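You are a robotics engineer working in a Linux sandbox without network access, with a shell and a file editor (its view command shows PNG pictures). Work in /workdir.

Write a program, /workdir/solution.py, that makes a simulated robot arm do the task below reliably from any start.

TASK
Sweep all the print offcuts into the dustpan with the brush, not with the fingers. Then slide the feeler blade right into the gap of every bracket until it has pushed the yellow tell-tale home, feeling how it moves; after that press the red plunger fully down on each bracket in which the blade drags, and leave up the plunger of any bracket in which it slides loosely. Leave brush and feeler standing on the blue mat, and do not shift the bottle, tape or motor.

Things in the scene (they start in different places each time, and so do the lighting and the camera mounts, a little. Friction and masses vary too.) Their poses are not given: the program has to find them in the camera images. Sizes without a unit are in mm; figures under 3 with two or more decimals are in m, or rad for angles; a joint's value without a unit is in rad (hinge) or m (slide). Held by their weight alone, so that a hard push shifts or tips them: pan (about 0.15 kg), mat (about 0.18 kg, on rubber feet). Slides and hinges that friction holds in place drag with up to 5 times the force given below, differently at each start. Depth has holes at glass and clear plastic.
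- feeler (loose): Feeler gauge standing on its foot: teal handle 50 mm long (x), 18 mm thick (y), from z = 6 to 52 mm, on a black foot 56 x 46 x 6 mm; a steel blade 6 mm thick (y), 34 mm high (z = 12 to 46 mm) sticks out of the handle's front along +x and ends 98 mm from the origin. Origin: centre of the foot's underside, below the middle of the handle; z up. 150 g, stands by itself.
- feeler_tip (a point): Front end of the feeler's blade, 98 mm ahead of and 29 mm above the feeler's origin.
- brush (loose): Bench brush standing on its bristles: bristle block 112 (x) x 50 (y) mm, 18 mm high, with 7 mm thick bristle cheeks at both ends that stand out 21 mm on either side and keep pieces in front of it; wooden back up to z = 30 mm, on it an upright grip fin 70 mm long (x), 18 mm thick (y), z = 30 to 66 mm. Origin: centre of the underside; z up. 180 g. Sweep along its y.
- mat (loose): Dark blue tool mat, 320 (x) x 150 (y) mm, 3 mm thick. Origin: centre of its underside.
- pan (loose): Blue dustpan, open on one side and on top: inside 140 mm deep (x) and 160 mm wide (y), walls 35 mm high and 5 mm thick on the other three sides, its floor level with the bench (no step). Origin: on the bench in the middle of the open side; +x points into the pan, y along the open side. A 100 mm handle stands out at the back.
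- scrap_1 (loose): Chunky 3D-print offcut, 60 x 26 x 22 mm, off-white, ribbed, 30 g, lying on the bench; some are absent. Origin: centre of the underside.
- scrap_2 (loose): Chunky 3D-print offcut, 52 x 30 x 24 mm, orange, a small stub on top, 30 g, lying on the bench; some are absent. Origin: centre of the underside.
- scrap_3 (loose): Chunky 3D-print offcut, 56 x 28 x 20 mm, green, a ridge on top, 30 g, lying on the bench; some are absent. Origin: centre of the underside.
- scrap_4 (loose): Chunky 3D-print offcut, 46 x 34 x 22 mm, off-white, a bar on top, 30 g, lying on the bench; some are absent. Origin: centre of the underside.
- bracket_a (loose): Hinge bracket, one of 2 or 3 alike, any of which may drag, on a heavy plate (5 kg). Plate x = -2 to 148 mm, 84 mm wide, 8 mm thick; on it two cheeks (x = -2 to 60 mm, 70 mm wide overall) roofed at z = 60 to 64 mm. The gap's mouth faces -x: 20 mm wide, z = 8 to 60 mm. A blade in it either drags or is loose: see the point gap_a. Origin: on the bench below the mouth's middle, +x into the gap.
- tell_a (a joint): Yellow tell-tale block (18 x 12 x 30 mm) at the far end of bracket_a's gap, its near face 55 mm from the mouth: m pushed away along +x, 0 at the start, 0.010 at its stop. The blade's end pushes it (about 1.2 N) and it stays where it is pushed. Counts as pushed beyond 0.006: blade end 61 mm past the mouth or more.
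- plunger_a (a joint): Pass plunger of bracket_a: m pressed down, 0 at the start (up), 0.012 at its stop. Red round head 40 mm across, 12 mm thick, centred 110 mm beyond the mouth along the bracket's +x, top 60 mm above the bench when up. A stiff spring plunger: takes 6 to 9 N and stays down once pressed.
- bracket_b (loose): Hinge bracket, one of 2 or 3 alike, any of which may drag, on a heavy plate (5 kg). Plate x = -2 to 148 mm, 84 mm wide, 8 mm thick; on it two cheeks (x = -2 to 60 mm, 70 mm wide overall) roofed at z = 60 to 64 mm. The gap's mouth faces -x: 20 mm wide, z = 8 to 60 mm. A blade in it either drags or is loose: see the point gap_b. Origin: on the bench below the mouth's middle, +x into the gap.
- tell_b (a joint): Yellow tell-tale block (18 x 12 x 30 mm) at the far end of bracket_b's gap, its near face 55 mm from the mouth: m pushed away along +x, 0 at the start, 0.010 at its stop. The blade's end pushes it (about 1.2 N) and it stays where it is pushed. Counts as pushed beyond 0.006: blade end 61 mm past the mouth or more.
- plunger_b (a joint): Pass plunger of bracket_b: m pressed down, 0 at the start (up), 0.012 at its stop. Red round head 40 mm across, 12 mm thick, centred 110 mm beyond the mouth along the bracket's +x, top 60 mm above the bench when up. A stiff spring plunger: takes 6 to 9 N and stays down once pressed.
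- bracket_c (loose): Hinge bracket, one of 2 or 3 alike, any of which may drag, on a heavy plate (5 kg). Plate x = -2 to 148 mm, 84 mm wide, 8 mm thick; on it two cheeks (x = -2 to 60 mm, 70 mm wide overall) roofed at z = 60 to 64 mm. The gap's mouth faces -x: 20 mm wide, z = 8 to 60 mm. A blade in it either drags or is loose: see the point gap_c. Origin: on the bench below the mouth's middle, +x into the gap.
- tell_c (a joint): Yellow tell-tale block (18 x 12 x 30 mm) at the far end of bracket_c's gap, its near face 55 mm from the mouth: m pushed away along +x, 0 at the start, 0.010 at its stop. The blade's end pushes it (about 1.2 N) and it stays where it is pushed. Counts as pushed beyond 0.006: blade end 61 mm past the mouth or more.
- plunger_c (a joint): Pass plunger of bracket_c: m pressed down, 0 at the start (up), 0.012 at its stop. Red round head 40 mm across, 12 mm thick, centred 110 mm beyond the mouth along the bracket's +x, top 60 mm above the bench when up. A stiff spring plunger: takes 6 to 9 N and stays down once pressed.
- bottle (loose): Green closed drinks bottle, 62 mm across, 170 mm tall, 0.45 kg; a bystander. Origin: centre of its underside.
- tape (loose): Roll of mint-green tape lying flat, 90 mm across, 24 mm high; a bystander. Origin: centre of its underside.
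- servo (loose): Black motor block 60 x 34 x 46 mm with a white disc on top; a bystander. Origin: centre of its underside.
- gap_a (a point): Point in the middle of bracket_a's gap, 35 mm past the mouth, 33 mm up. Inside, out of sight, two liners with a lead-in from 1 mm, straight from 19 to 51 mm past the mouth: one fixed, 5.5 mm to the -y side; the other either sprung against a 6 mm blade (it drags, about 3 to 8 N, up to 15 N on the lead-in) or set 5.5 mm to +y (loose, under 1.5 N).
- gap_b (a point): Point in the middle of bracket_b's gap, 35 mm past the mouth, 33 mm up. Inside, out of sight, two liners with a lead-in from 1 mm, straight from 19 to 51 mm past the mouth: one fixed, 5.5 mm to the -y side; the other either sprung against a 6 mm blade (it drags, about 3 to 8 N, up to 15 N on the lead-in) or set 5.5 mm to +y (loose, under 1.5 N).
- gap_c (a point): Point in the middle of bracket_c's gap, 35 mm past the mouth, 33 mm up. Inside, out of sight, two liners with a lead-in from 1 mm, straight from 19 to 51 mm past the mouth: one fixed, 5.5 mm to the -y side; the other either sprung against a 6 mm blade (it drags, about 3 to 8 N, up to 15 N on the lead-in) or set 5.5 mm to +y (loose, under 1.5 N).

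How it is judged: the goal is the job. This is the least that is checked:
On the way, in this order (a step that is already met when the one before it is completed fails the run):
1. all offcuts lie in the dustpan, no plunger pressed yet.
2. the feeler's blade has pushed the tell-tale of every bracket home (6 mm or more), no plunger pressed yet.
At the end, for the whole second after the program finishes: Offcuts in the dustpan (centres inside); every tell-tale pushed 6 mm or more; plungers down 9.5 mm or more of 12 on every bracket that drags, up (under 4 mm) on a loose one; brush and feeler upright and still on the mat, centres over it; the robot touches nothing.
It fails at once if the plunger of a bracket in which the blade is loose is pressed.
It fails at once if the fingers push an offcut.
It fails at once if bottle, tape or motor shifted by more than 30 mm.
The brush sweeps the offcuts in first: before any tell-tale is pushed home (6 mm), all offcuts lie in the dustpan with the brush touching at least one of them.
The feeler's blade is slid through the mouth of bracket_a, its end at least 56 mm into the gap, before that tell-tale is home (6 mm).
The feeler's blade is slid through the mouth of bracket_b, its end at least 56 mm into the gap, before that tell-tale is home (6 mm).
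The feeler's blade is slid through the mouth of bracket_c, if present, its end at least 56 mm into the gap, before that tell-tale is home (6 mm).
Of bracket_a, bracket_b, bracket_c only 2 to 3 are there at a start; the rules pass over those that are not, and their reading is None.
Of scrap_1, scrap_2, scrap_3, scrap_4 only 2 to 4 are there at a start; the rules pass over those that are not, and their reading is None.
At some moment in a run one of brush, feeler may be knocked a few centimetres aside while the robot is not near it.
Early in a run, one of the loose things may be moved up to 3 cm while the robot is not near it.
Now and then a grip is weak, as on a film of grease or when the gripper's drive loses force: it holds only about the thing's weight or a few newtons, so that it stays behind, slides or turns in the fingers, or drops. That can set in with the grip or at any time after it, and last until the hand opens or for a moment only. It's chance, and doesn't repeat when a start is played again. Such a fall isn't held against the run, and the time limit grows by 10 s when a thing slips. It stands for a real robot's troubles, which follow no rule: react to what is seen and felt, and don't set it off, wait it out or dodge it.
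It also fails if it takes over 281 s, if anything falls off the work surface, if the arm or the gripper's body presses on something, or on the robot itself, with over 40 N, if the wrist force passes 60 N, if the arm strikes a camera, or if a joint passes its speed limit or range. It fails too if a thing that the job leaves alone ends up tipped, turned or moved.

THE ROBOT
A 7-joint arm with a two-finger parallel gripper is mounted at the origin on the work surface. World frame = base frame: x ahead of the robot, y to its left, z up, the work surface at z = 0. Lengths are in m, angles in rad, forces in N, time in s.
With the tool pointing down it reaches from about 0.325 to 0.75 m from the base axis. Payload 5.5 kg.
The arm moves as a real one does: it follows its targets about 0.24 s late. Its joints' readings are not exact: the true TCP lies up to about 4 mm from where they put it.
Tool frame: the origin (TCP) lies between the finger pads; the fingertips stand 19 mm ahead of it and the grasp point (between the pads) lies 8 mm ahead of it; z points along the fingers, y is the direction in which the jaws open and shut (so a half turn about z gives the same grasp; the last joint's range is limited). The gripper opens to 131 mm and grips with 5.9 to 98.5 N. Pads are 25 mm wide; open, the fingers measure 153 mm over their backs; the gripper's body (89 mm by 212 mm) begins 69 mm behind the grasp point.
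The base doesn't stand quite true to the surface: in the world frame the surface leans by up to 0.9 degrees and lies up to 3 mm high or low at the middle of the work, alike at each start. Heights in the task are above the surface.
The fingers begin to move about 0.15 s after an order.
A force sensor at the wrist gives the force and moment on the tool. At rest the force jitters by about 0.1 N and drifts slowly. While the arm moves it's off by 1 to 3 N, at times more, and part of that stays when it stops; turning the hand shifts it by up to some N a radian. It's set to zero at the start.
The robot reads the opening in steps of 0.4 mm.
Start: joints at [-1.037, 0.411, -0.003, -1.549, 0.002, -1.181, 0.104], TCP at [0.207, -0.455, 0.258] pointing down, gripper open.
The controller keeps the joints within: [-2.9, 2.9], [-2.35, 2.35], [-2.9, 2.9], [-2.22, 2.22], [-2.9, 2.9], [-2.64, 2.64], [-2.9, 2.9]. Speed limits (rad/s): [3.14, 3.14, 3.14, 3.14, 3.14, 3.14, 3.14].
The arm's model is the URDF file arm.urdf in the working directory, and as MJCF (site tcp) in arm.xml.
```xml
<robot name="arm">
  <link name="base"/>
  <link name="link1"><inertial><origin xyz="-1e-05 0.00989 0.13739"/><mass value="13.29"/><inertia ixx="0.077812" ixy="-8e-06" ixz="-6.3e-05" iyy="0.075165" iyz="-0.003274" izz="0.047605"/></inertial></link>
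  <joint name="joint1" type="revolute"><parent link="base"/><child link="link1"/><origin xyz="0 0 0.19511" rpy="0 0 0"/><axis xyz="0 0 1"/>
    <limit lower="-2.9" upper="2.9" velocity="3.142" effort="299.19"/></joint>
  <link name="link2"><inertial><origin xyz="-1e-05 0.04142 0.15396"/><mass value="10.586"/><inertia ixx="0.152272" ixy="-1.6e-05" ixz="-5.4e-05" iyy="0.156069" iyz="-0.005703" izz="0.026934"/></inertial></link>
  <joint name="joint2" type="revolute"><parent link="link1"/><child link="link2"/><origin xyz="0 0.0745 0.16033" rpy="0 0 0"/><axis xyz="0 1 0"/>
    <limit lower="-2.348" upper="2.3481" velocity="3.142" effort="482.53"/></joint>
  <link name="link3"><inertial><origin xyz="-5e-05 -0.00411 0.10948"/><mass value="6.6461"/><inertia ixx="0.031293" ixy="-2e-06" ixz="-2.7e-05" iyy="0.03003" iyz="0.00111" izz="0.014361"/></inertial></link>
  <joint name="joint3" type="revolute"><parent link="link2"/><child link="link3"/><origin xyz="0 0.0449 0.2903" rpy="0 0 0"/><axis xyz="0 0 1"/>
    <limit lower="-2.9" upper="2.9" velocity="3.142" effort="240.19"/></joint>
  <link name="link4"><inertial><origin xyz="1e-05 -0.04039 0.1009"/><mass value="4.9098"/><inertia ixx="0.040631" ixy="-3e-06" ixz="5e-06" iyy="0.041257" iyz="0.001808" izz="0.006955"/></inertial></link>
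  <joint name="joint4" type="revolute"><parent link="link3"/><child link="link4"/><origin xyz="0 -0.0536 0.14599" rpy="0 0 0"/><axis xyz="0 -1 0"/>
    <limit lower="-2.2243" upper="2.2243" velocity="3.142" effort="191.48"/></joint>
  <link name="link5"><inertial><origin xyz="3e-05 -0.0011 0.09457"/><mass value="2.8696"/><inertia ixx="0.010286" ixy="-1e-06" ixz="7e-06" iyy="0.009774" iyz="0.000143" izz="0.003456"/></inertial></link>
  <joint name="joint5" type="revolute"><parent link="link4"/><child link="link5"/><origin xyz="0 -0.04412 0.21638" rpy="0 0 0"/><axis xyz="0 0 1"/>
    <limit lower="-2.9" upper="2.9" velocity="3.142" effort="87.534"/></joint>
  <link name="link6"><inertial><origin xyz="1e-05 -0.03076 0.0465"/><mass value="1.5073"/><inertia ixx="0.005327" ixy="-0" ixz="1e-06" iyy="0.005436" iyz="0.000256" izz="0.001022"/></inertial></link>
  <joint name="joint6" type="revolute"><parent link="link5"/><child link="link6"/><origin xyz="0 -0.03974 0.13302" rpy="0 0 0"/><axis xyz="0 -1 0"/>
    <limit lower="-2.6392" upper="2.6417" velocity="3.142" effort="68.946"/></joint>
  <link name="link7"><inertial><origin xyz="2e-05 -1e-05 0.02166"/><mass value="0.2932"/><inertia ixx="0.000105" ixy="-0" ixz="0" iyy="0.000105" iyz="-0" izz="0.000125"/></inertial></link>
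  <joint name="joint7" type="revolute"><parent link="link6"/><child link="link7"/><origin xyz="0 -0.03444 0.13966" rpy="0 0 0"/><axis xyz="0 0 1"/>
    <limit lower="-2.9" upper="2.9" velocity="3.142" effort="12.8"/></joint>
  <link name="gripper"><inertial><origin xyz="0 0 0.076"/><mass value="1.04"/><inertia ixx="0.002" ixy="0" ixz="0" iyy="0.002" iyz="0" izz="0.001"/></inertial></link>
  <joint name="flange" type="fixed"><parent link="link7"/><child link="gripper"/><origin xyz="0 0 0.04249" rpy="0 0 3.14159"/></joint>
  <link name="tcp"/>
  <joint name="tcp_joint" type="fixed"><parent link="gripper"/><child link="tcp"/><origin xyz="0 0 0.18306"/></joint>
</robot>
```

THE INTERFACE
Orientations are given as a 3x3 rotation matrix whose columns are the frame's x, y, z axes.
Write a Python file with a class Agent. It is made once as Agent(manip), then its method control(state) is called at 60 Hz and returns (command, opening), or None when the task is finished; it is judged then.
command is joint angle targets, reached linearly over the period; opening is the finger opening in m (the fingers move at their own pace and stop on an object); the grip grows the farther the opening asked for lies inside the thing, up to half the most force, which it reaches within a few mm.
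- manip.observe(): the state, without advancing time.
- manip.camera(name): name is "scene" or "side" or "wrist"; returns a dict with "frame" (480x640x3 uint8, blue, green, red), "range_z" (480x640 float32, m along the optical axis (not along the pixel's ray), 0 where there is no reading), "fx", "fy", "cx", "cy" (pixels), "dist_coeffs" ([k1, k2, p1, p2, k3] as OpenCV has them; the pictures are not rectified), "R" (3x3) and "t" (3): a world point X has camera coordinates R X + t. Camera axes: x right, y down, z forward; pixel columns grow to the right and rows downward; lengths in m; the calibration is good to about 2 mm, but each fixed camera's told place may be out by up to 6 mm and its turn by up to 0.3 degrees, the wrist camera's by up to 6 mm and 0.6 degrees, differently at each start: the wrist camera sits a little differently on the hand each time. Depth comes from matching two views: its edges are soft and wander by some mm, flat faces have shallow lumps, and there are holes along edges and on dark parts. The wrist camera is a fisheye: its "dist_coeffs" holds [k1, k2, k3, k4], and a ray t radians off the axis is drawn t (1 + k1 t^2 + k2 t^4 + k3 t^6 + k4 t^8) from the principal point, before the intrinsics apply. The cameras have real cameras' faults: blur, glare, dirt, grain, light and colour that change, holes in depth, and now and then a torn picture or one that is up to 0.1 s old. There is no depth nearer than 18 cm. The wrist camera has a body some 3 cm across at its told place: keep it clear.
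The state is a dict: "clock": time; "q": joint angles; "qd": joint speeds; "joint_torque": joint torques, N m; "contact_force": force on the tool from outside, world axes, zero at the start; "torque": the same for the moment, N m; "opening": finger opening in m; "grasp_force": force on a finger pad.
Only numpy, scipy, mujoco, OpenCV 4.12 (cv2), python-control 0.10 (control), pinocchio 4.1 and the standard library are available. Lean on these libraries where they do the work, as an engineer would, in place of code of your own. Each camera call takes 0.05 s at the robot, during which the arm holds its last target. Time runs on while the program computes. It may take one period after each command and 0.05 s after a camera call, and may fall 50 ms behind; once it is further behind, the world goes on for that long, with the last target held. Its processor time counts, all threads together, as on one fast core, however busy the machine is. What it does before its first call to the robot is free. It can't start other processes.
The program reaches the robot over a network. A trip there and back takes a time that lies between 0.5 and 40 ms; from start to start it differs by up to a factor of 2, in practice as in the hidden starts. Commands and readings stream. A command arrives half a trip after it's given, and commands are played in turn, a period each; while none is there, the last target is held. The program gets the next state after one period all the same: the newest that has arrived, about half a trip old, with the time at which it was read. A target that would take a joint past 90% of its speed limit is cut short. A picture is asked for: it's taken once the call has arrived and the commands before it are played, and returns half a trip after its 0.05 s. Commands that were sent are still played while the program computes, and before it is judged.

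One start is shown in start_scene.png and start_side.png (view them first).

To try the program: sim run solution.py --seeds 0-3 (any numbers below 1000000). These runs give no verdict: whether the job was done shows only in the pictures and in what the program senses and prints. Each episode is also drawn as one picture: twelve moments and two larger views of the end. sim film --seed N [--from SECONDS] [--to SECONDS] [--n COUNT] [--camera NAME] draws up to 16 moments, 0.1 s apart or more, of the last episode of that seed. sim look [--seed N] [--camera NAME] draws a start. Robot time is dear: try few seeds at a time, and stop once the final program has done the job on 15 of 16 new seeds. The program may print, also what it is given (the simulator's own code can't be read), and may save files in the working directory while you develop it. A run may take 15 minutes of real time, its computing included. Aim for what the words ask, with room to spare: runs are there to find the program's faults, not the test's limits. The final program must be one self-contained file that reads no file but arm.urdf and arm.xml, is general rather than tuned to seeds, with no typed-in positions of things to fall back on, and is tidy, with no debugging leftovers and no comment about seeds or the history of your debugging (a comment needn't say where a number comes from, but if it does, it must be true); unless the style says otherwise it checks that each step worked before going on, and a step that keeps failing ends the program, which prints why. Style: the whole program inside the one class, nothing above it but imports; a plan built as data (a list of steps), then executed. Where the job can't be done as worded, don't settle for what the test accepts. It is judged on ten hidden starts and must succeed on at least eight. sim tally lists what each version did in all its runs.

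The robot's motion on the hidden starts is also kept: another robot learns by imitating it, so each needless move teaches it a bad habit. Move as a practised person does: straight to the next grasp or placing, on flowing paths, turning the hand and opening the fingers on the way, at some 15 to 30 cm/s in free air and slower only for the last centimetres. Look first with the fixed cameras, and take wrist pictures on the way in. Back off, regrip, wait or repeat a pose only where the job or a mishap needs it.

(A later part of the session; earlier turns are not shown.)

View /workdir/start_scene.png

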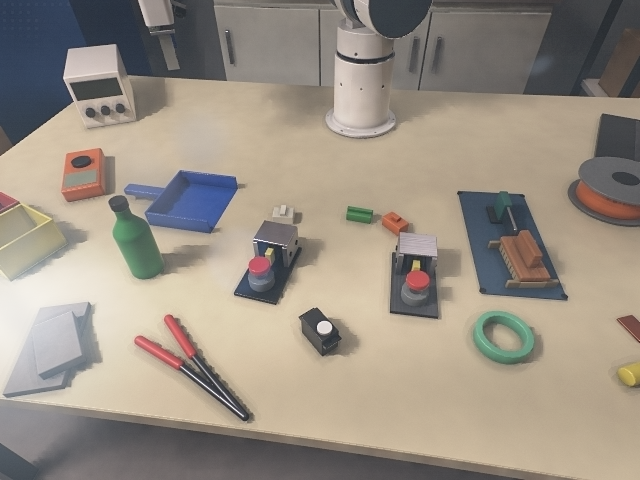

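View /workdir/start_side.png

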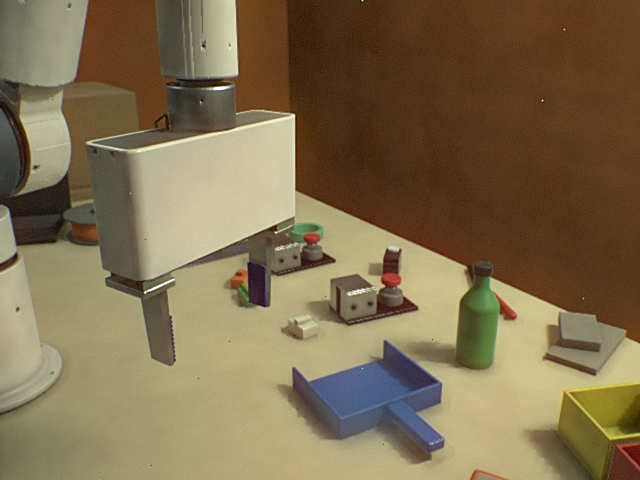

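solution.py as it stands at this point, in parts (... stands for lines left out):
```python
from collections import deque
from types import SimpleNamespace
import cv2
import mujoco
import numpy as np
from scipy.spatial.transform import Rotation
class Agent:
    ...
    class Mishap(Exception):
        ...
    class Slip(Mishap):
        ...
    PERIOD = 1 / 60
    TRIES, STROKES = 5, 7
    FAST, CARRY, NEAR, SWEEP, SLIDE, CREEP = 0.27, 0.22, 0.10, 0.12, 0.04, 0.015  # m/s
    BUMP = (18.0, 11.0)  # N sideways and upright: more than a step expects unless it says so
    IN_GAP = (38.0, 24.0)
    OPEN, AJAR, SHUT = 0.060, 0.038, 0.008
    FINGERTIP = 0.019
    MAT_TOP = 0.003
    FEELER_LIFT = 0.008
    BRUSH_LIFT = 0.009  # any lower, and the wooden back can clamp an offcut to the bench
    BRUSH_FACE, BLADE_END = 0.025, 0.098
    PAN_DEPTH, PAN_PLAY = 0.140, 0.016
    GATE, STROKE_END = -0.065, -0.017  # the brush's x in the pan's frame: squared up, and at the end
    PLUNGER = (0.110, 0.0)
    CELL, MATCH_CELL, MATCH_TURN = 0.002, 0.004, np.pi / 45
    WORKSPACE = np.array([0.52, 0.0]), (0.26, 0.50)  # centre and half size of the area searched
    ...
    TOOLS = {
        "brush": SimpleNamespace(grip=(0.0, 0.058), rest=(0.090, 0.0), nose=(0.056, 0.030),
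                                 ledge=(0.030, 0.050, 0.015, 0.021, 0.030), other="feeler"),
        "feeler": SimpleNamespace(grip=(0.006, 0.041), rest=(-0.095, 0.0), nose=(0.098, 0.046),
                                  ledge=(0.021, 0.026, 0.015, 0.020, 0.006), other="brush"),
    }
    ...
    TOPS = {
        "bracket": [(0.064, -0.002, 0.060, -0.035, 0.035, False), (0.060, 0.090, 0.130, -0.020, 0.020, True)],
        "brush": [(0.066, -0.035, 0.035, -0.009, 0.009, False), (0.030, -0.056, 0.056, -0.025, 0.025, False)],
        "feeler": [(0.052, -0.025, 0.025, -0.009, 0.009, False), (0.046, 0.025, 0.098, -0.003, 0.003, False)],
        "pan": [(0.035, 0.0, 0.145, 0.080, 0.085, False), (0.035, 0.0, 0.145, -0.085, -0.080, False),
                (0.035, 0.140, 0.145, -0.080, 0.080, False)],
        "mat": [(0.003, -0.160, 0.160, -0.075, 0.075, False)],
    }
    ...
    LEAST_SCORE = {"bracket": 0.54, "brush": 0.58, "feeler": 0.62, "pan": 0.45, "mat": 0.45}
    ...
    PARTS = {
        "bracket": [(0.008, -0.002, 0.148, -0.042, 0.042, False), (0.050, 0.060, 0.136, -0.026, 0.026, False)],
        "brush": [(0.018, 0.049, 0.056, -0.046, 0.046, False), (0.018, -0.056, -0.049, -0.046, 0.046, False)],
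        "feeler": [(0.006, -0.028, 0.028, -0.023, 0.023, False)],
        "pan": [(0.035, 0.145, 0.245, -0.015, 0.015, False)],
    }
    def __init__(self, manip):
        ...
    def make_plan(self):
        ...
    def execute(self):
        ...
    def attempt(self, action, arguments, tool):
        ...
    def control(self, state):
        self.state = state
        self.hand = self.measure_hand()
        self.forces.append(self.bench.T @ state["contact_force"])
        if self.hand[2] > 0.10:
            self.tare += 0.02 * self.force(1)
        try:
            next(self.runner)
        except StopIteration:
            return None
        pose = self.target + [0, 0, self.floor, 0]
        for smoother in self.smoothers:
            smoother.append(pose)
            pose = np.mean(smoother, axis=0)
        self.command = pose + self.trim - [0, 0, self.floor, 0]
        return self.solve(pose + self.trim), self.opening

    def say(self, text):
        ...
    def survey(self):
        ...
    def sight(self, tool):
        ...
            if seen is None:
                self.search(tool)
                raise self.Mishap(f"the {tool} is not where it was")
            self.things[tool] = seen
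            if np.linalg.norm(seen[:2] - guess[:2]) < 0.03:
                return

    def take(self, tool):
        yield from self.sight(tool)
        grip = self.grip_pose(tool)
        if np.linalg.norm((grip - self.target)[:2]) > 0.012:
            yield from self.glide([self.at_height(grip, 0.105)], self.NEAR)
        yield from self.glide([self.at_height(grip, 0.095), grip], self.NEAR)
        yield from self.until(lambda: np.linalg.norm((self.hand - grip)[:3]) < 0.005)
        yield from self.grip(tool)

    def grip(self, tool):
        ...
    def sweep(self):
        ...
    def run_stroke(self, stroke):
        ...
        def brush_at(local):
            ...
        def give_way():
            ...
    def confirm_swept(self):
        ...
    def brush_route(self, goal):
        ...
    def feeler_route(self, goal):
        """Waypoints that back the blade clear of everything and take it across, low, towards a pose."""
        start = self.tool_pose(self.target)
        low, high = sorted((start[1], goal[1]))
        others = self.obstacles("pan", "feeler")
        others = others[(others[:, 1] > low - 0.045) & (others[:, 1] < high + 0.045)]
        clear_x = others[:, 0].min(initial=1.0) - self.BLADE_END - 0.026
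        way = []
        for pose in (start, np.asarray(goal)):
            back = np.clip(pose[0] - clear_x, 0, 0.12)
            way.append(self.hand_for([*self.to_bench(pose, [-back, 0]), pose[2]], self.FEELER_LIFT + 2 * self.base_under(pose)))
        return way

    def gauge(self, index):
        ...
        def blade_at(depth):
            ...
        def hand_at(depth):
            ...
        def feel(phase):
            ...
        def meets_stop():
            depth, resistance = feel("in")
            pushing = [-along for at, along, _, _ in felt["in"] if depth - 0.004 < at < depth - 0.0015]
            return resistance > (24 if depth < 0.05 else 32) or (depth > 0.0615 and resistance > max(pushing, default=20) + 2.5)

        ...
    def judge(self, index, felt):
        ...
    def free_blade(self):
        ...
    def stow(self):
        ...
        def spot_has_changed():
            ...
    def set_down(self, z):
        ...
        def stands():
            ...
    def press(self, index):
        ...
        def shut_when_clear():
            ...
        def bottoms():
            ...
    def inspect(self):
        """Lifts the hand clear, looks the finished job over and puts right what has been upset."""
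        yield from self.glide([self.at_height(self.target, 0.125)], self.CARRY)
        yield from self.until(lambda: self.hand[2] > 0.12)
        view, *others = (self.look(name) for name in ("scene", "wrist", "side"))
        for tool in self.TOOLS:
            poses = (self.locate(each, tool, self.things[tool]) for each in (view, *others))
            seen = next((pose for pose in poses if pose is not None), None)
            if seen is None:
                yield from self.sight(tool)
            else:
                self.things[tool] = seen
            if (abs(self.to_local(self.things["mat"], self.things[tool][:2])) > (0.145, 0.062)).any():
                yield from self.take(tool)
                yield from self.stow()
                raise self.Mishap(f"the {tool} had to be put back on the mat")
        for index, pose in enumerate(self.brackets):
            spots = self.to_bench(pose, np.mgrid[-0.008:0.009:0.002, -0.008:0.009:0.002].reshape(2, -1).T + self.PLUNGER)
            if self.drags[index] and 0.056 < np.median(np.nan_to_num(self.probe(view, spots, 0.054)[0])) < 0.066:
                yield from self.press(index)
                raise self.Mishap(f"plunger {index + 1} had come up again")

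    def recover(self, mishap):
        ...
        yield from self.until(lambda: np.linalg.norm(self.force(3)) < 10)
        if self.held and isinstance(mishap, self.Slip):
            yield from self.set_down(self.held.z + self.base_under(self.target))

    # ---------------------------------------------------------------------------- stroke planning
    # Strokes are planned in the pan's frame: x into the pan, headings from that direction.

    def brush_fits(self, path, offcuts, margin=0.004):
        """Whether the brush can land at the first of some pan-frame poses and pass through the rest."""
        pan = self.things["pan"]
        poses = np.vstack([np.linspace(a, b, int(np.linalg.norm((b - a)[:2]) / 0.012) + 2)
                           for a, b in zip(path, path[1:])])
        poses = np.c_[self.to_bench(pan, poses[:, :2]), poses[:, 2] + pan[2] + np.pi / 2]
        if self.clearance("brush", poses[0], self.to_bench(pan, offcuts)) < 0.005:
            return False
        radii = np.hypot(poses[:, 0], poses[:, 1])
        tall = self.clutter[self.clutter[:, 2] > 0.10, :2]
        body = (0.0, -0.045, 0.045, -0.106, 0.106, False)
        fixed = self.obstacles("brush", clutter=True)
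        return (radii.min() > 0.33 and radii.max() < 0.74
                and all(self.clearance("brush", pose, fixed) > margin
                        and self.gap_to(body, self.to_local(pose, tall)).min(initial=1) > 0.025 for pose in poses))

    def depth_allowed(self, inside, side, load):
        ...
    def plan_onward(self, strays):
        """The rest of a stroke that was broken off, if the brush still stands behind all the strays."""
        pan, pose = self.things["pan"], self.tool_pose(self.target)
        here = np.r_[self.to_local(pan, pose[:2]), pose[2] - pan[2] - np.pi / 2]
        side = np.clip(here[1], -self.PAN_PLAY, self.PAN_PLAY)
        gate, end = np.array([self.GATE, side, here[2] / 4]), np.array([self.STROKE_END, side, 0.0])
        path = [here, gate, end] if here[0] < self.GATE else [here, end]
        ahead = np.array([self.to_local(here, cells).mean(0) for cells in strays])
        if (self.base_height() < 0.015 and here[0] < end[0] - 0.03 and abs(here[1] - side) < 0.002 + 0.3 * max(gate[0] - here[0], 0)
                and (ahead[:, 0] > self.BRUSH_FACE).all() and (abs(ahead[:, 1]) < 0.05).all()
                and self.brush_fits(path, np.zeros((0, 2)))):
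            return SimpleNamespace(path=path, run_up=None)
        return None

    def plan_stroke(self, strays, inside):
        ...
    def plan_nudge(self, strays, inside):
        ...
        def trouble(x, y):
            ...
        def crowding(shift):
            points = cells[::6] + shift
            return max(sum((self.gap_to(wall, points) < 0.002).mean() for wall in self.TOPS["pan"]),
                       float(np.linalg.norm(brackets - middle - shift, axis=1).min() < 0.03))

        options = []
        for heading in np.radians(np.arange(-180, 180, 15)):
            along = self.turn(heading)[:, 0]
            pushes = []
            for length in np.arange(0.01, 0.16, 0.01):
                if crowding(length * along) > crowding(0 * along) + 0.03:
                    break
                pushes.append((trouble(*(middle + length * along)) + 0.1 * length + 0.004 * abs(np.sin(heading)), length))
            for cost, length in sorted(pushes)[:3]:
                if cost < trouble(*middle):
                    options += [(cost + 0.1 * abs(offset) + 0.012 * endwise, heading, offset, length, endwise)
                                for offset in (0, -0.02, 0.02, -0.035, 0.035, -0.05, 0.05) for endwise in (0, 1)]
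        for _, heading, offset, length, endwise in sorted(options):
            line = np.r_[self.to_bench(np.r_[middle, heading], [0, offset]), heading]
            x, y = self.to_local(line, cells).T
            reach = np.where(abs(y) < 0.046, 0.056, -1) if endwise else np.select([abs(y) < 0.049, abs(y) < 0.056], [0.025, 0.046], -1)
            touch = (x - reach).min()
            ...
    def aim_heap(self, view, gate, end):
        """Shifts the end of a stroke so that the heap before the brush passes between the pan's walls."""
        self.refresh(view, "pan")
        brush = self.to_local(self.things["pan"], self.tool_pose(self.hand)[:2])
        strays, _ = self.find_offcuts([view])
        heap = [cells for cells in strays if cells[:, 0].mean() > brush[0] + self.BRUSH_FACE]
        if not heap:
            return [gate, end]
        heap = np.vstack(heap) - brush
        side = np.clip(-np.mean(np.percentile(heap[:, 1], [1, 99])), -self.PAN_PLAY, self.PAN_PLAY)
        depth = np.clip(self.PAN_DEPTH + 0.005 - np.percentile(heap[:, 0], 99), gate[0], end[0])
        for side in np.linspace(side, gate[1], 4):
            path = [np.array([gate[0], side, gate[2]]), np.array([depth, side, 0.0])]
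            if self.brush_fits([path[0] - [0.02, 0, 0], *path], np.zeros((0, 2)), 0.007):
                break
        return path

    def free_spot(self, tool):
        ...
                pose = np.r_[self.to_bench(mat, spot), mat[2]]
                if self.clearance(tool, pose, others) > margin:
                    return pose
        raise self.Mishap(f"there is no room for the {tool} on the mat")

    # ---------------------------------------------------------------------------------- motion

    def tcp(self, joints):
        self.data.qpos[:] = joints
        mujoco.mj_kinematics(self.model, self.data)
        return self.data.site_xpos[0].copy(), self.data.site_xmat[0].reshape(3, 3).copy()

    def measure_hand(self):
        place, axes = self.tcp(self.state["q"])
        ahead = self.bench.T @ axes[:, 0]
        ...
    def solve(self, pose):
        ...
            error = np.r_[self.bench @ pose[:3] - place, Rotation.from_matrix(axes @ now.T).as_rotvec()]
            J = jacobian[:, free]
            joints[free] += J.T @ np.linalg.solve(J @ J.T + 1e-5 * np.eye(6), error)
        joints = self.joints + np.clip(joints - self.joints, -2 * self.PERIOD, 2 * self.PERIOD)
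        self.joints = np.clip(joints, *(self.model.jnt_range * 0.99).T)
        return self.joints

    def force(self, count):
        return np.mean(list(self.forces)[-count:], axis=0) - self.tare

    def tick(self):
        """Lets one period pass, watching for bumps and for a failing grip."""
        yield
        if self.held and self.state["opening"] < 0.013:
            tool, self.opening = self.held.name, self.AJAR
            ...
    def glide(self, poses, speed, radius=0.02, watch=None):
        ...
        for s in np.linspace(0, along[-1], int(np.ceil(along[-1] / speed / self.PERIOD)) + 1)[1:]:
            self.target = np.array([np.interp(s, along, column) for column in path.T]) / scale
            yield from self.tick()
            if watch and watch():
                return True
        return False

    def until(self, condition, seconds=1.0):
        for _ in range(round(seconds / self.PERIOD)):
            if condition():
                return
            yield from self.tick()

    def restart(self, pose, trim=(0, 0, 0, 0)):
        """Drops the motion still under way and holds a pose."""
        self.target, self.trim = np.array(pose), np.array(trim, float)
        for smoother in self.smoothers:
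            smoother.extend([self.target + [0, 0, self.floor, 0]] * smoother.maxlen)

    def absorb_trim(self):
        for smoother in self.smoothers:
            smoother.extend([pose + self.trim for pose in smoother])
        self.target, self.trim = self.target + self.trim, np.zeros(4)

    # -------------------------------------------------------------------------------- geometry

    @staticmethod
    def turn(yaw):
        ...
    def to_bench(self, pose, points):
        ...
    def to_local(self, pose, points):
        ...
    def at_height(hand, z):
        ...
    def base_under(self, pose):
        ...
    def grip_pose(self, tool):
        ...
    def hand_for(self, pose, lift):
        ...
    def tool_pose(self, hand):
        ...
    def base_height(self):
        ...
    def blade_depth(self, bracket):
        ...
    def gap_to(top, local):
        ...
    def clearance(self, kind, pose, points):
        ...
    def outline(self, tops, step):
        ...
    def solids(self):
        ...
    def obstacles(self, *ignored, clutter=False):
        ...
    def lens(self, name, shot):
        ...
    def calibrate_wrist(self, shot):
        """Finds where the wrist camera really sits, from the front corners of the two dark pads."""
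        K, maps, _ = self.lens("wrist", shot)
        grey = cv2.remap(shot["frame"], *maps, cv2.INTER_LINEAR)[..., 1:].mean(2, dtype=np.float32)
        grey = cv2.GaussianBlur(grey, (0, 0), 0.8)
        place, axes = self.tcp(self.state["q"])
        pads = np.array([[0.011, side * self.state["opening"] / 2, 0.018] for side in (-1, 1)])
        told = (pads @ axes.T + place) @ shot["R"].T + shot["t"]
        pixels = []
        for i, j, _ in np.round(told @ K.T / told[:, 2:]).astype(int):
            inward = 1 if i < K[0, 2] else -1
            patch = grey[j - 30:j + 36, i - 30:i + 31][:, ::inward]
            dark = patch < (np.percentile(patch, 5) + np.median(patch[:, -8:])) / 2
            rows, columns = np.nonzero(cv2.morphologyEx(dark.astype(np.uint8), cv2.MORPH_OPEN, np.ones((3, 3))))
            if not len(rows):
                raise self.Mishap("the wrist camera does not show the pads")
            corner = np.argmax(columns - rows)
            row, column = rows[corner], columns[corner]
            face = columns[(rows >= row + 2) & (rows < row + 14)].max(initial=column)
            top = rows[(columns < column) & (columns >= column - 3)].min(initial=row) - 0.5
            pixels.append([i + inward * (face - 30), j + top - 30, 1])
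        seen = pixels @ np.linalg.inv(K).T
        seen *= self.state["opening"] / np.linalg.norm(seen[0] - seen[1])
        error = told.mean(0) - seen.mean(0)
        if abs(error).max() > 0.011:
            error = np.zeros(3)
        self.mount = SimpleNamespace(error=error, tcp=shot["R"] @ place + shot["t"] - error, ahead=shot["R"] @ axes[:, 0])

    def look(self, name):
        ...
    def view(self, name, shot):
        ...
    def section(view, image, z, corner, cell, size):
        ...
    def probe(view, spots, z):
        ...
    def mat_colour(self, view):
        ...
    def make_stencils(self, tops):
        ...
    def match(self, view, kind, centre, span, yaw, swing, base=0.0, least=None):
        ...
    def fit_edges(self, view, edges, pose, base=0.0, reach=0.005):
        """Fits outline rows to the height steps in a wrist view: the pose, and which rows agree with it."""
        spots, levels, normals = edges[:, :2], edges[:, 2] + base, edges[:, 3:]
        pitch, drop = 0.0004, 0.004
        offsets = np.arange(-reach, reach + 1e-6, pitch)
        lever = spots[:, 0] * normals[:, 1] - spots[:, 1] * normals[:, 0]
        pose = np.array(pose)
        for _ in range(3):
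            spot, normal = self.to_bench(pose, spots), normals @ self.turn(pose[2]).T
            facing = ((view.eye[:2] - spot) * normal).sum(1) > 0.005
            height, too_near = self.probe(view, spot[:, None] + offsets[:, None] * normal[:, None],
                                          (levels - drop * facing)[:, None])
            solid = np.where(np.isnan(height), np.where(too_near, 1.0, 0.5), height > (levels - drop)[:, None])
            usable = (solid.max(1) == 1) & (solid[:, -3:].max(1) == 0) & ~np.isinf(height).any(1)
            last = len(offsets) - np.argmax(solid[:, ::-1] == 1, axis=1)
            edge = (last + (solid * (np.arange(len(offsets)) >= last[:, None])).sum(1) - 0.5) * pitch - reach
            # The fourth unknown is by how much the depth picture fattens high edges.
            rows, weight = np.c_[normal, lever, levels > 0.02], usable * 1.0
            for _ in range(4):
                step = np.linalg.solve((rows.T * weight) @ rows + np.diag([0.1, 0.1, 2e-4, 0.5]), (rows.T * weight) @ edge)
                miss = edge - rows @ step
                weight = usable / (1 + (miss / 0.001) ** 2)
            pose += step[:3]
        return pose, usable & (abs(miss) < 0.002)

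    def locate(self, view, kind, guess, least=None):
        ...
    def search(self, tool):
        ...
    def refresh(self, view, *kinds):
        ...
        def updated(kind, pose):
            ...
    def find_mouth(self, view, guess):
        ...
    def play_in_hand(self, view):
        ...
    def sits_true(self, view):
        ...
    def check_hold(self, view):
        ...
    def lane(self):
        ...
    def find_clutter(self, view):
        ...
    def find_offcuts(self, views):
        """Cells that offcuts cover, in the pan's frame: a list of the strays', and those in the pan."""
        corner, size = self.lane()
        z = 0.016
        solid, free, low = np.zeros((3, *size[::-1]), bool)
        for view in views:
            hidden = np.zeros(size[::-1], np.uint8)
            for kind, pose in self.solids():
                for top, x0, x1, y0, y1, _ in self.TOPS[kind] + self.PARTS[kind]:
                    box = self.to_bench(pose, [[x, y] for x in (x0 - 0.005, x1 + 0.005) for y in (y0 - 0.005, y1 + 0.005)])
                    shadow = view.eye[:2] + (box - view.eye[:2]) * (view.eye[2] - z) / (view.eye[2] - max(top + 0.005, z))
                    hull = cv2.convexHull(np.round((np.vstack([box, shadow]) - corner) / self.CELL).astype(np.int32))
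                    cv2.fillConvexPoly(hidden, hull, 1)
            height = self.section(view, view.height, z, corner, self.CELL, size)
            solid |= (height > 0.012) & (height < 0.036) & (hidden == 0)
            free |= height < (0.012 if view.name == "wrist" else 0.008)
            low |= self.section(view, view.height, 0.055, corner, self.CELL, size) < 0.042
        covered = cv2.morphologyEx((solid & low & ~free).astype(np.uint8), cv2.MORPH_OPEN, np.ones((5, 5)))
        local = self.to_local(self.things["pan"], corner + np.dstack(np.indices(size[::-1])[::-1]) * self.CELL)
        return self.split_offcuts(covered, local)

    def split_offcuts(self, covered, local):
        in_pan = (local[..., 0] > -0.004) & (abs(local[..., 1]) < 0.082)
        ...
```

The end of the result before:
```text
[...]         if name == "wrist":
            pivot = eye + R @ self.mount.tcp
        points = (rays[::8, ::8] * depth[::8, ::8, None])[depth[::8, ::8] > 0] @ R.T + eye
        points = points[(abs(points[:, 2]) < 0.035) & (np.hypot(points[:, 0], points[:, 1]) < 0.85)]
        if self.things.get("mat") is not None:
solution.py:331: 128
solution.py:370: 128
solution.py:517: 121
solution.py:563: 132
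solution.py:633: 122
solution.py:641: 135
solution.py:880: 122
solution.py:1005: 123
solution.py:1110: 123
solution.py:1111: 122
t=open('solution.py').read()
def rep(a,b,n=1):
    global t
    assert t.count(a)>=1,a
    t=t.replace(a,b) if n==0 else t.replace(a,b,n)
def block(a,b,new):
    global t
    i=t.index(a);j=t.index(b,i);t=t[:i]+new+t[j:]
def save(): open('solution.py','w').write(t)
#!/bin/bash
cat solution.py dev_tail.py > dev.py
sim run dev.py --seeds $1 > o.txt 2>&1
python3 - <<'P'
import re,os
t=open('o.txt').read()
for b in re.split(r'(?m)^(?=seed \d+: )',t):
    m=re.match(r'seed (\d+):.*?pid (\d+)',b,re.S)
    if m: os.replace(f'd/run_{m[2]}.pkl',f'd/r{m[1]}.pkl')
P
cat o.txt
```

```bash
cd /workdir && cp solution.py pre_clean.py && python3 - <<'P'
exec(open('ed.py').read())
rep('''            way.append(self.hand_for([*self.to_bench(pose, [-back, 0]), pose[2]], self.FEELER_LIFT + 2 * self.base_under(pose)))
''','''            lift = self.FEELER_LIFT + 2 * self.base_under(pose)
            way.append(self.hand_for([*self.to_bench(pose, [-back, 0]), pose[2]], lift))
''')
rep('''            return resistance > (24 if depth < 0.05 else 32) or (depth > 0.0615 and resistance > max(pushing, default=20) + 2.5)
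''','''            is_jammed = resistance > (24 if depth < 0.05 else 32)
            return is_jammed or (depth > 0.0615 and resistance > max(pushing, default=20) + 2.5)
''')
rep('''        for index, pose in enumerate(self.brackets):
            spots = self.to_bench(pose, np.mgrid[-0.008:0.009:0.002, -0.008:0.009:0.002].reshape(2, -1).T + self.PLUNGER)
            if self.drags[index] and 0.056 < np.median(np.nan_to_num(self.probe(view, spots, 0.054)[0])) < 0.066:
''','''        head = np.mgrid[-0.008:0.009:0.002, -0.008:0.009:0.002].reshape(2, -1).T + self.PLUNGER
        for index, pose in enumerate(self.brackets):
            heights, _ = self.probe(view, self.to_bench(pose, head), 0.054)
            if self.drags[index] and 0.056 < np.median(np.nan_to_num(heights)) < 0.066:
''')
rep('''        if (self.base_height() < 0.015 and here[0] < end[0] - 0.03 and abs(here[1] - side) < 0.002 + 0.3 * max(gate[0] - here[0], 0)
                and (ahead[:, 0] > self.BRUSH_FACE).all() and (abs(ahead[:, 1]) < 0.05).all()
                and self.brush_fits(path, np.zeros((0, 2)))):
''','''        is_on_course = here[0] < end[0] - 0.03 and abs(here[1] - side) < 0.002 + 0.3 * max(gate[0] - here[0], 0)
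        is_behind = (ahead[:, 0] > self.BRUSH_FACE).all() and (abs(ahead[:, 1]) < 0.05).all()
        if self.base_height() < 0.015 and is_on_course and is_behind and self.brush_fits(path):
''')
rep('''    def brush_fits(self, path, offcuts, margin=0.004):''','''    def brush_fits(self, path, offcuts=np.zeros((0, 2)), margin=0.004):''')
rep('''*path], np.zeros((0, 2)), 0.007):''','''*path], margin=0.007):''')
rep('''                pushes.append((trouble(*(middle + length * along)) + 0.1 * length + 0.004 * abs(np.sin(heading)), length))
''','''                effort = 0.1 * length + 0.004 * abs(np.sin(heading))
                pushes.append((trouble(*(middle + length * along)) + effort, length))
''')
rep('''            reach = np.where(abs(y) < 0.046, 0.056, -1) if endwise else np.select([abs(y) < 0.049, abs(y) < 0.056], [0.025, 0.046], -1)
''','''            if endwise:
                reach = np.where(abs(y) < 0.046, 0.056, -1)
            else:
                reach = np.select([abs(y) < 0.049, abs(y) < 0.056], [self.BRUSH_FACE, 0.046], -1)
''')
rep('''        self.mount = SimpleNamespace(error=error, tcp=shot["R"] @ place + shot["t"] - error, ahead=shot["R"] @ axes[:, 0])
''','''        self.mount = SimpleNamespace(error=error, tcp=shot["R"] @ place + shot["t"] - error,
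                                     ahead=shot["R"] @ axes[:, 0])
''')
rep('''                step = np.linalg.solve((rows.T * weight) @ rows + np.diag([0.1, 0.1, 2e-4, 0.5]), (rows.T * weight) @ edge)
''','''                weighted = rows.T * weight
                step = np.linalg.solve(weighted @ rows + np.diag([0.1, 0.1, 2e-4, 0.5]), weighted @ edge)
''')
rep('''                    box = self.to_bench(pose, [[x, y] for x in (x0 - 0.005, x1 + 0.005) for y in (y0 - 0.005, y1 + 0.005)])
                    shadow = view.eye[:2] + (box - view.eye[:2]) * (view.eye[2] - z) / (view.eye[2] - max(top + 0.005, z))
''','''                    box = self.to_bench(pose, [[x, y] for x in (x0 - 0.005, x1 + 0.005)
                                               for y in (y0 - 0.005, y1 + 0.005)])
                    stretch = (view.eye[2] - z) / (view.eye[2] - max(top + 0.005, z))
                    shadow = view.eye[:2] + (box - view.eye[:2]) * stretch
''')
rep('''        return self.split_offcuts(covered, local)

    def split_offcuts(self, covered, local):
''','')
rep('''    def take(self, tool):
''','''    def take(self, tool):
        """Goes down over a tool and grips it."""
''')
rep('''    def force(self, count):
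''','''    def force(self, count):
        """The force on the hand, as the mean of the last few readings."""
''')
rep('''    def until(self, condition, seconds=1.0):
''','''    def until(self, condition, seconds=1.0):
        """Keeps the target until a condition holds or the time is up."""
''')
rep('''    def absorb_trim(self):
''','''    def absorb_trim(self):
        """Makes the way given to outside forces a part of the target."""
''')
rep('''    def tcp(self, joints):
''','''    def tcp(self, joints):
        """The TCP's place and axes in the world frame."""
''')
rep('''        if self.hand[2] > 0.10:
            self.tare''','''        if self.hand[2] > 0.10:  # in free air the force sensor's drift is followed
            self.tare''')
save()
P
awk 'length>120{print FILENAME":"NR": "length}' solution.py
python3 - <<'P'
import re
t=open('/workdir/solution.py').read()
compile(t,'s','exec')
import ast
c=ast.parse(t).body[-1]
names=[n.name for n in c.body if isinstance(n,ast.FunctionDef)]
for n in c.body:
    if isinstance(n,ast.Assign):
        for x in ast.walk(n.targets[0]):
            if isinstance(x,ast.Name): names.append(x.id)
for n in names:
    if len(re.findall(r'\b'+n+r'\b',t))<2: print('unused',n)
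P
sim run solution.py --seeds 100-103
```

```text
unused __init__
seed 100: ran (44.27 s, 0.2 s of it while the program computed)
  peaks (forces smoothed over 0.04 s; joint_speed as a share of its limit): {'wrist_N': 24.97, 'joint_speed': 0.32}
  printed:
       0.0 s  found 2 brackets
      17.7 s  the offcuts are in the pan
      28.1 s  bracket 1 resists with -0.0 N going in and 0.1 N coming out: it is loose
      34.2 s  bracket 2 resists with 9.3 N going in and 8.9 N coming out: it drags
      42.1 s  plunger 2 pressed by 11.9 mm
      42.7 s  job done
seed 101: ran (66.57 s, 0.2 s of it while the program computed)
  peaks (forces smoothed over 0.04 s; joint_speed as a share of its limit): {'wrist_N': 25.88, 'joint_speed': 0.35}
  printed:
       0.0 s  found 2 brackets
      33.0 s  confirm_swept: an offcut had been left outside the pan
      33.0 s  the offcuts are in the pan
      39.4 s  gauge: the feeler has shifted in the fingers
      48.9 s  bracket 1 resists with 12.3 N going in and 10.4 N coming out: it drags
      55.1 s  bracket 2 resists with 12.3 N going in and 11.8 N coming out: it drags
      61.7 s  plunger 1 pressed by 11.9 mm
      64.3 s  plunger 2 pressed by 11.8 mm
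      65.0 s  job done
seed 102: ran (46.1 s, 0.31 s of it while the program computed)
  peaks (forces smoothed over 0.04 s; joint_speed as a share of its limit): {'wrist_N': 24.94, 'joint_speed': 0.28}
  printed:
       0.0 s  found 2 brackets
      17.7 s  the offcuts are in the pan
      28.7 s  bracket 1 resists with 8.8 N going in and 10.2 N coming out: it drags
      34.9 s  bracket 2 resists with 7.7 N going in and 11.5 N coming out: it drags
      41.4 s  plunger 1 pressed by 11.8 mm
      43.9 s  plunger 2 pressed by 11.6 mm
      44.6 s  job done
seed 103: ran (47.48 s, 0.17 s of it while the program computed)
  peaks (forces smoothed over 0.04 s; joint_speed as a share of its limit): {'wrist_N': 27.0, 'joint_speed': 0.29}
  printed:
       0.0 s  found 2 brackets
      17.8 s  the offcuts are in the pan
      28.7 s  bracket 1 resists with 13.0 N going in and 12.2 N coming out: it drags
      35.1 s  bracket 2 resists with 11.5 N going in and 13.5 N coming out: it drags
      42.6 s  plunger 1 pressed by 11.9 mm
      45.3 s  plunger 2 pressed by 11.7 mm
      46.0 s  job done
seed 100 drawn, picture: /workdir/pics/film_42_100.png
seed 101 drawn, picture: /workdir/pics/film_42_101.png
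seed 102 drawn, picture: /workdir/pics/film_42_102.png
seed 103 drawn, picture: /workdir/pics/film_42_103.png
4 run
```

View /workdir/pics/film_42_100.png

View /workdir/pics/film_42_101.png

View /workdir/pics/film_42_102.png

View /workdir/pics/film_42_103.png

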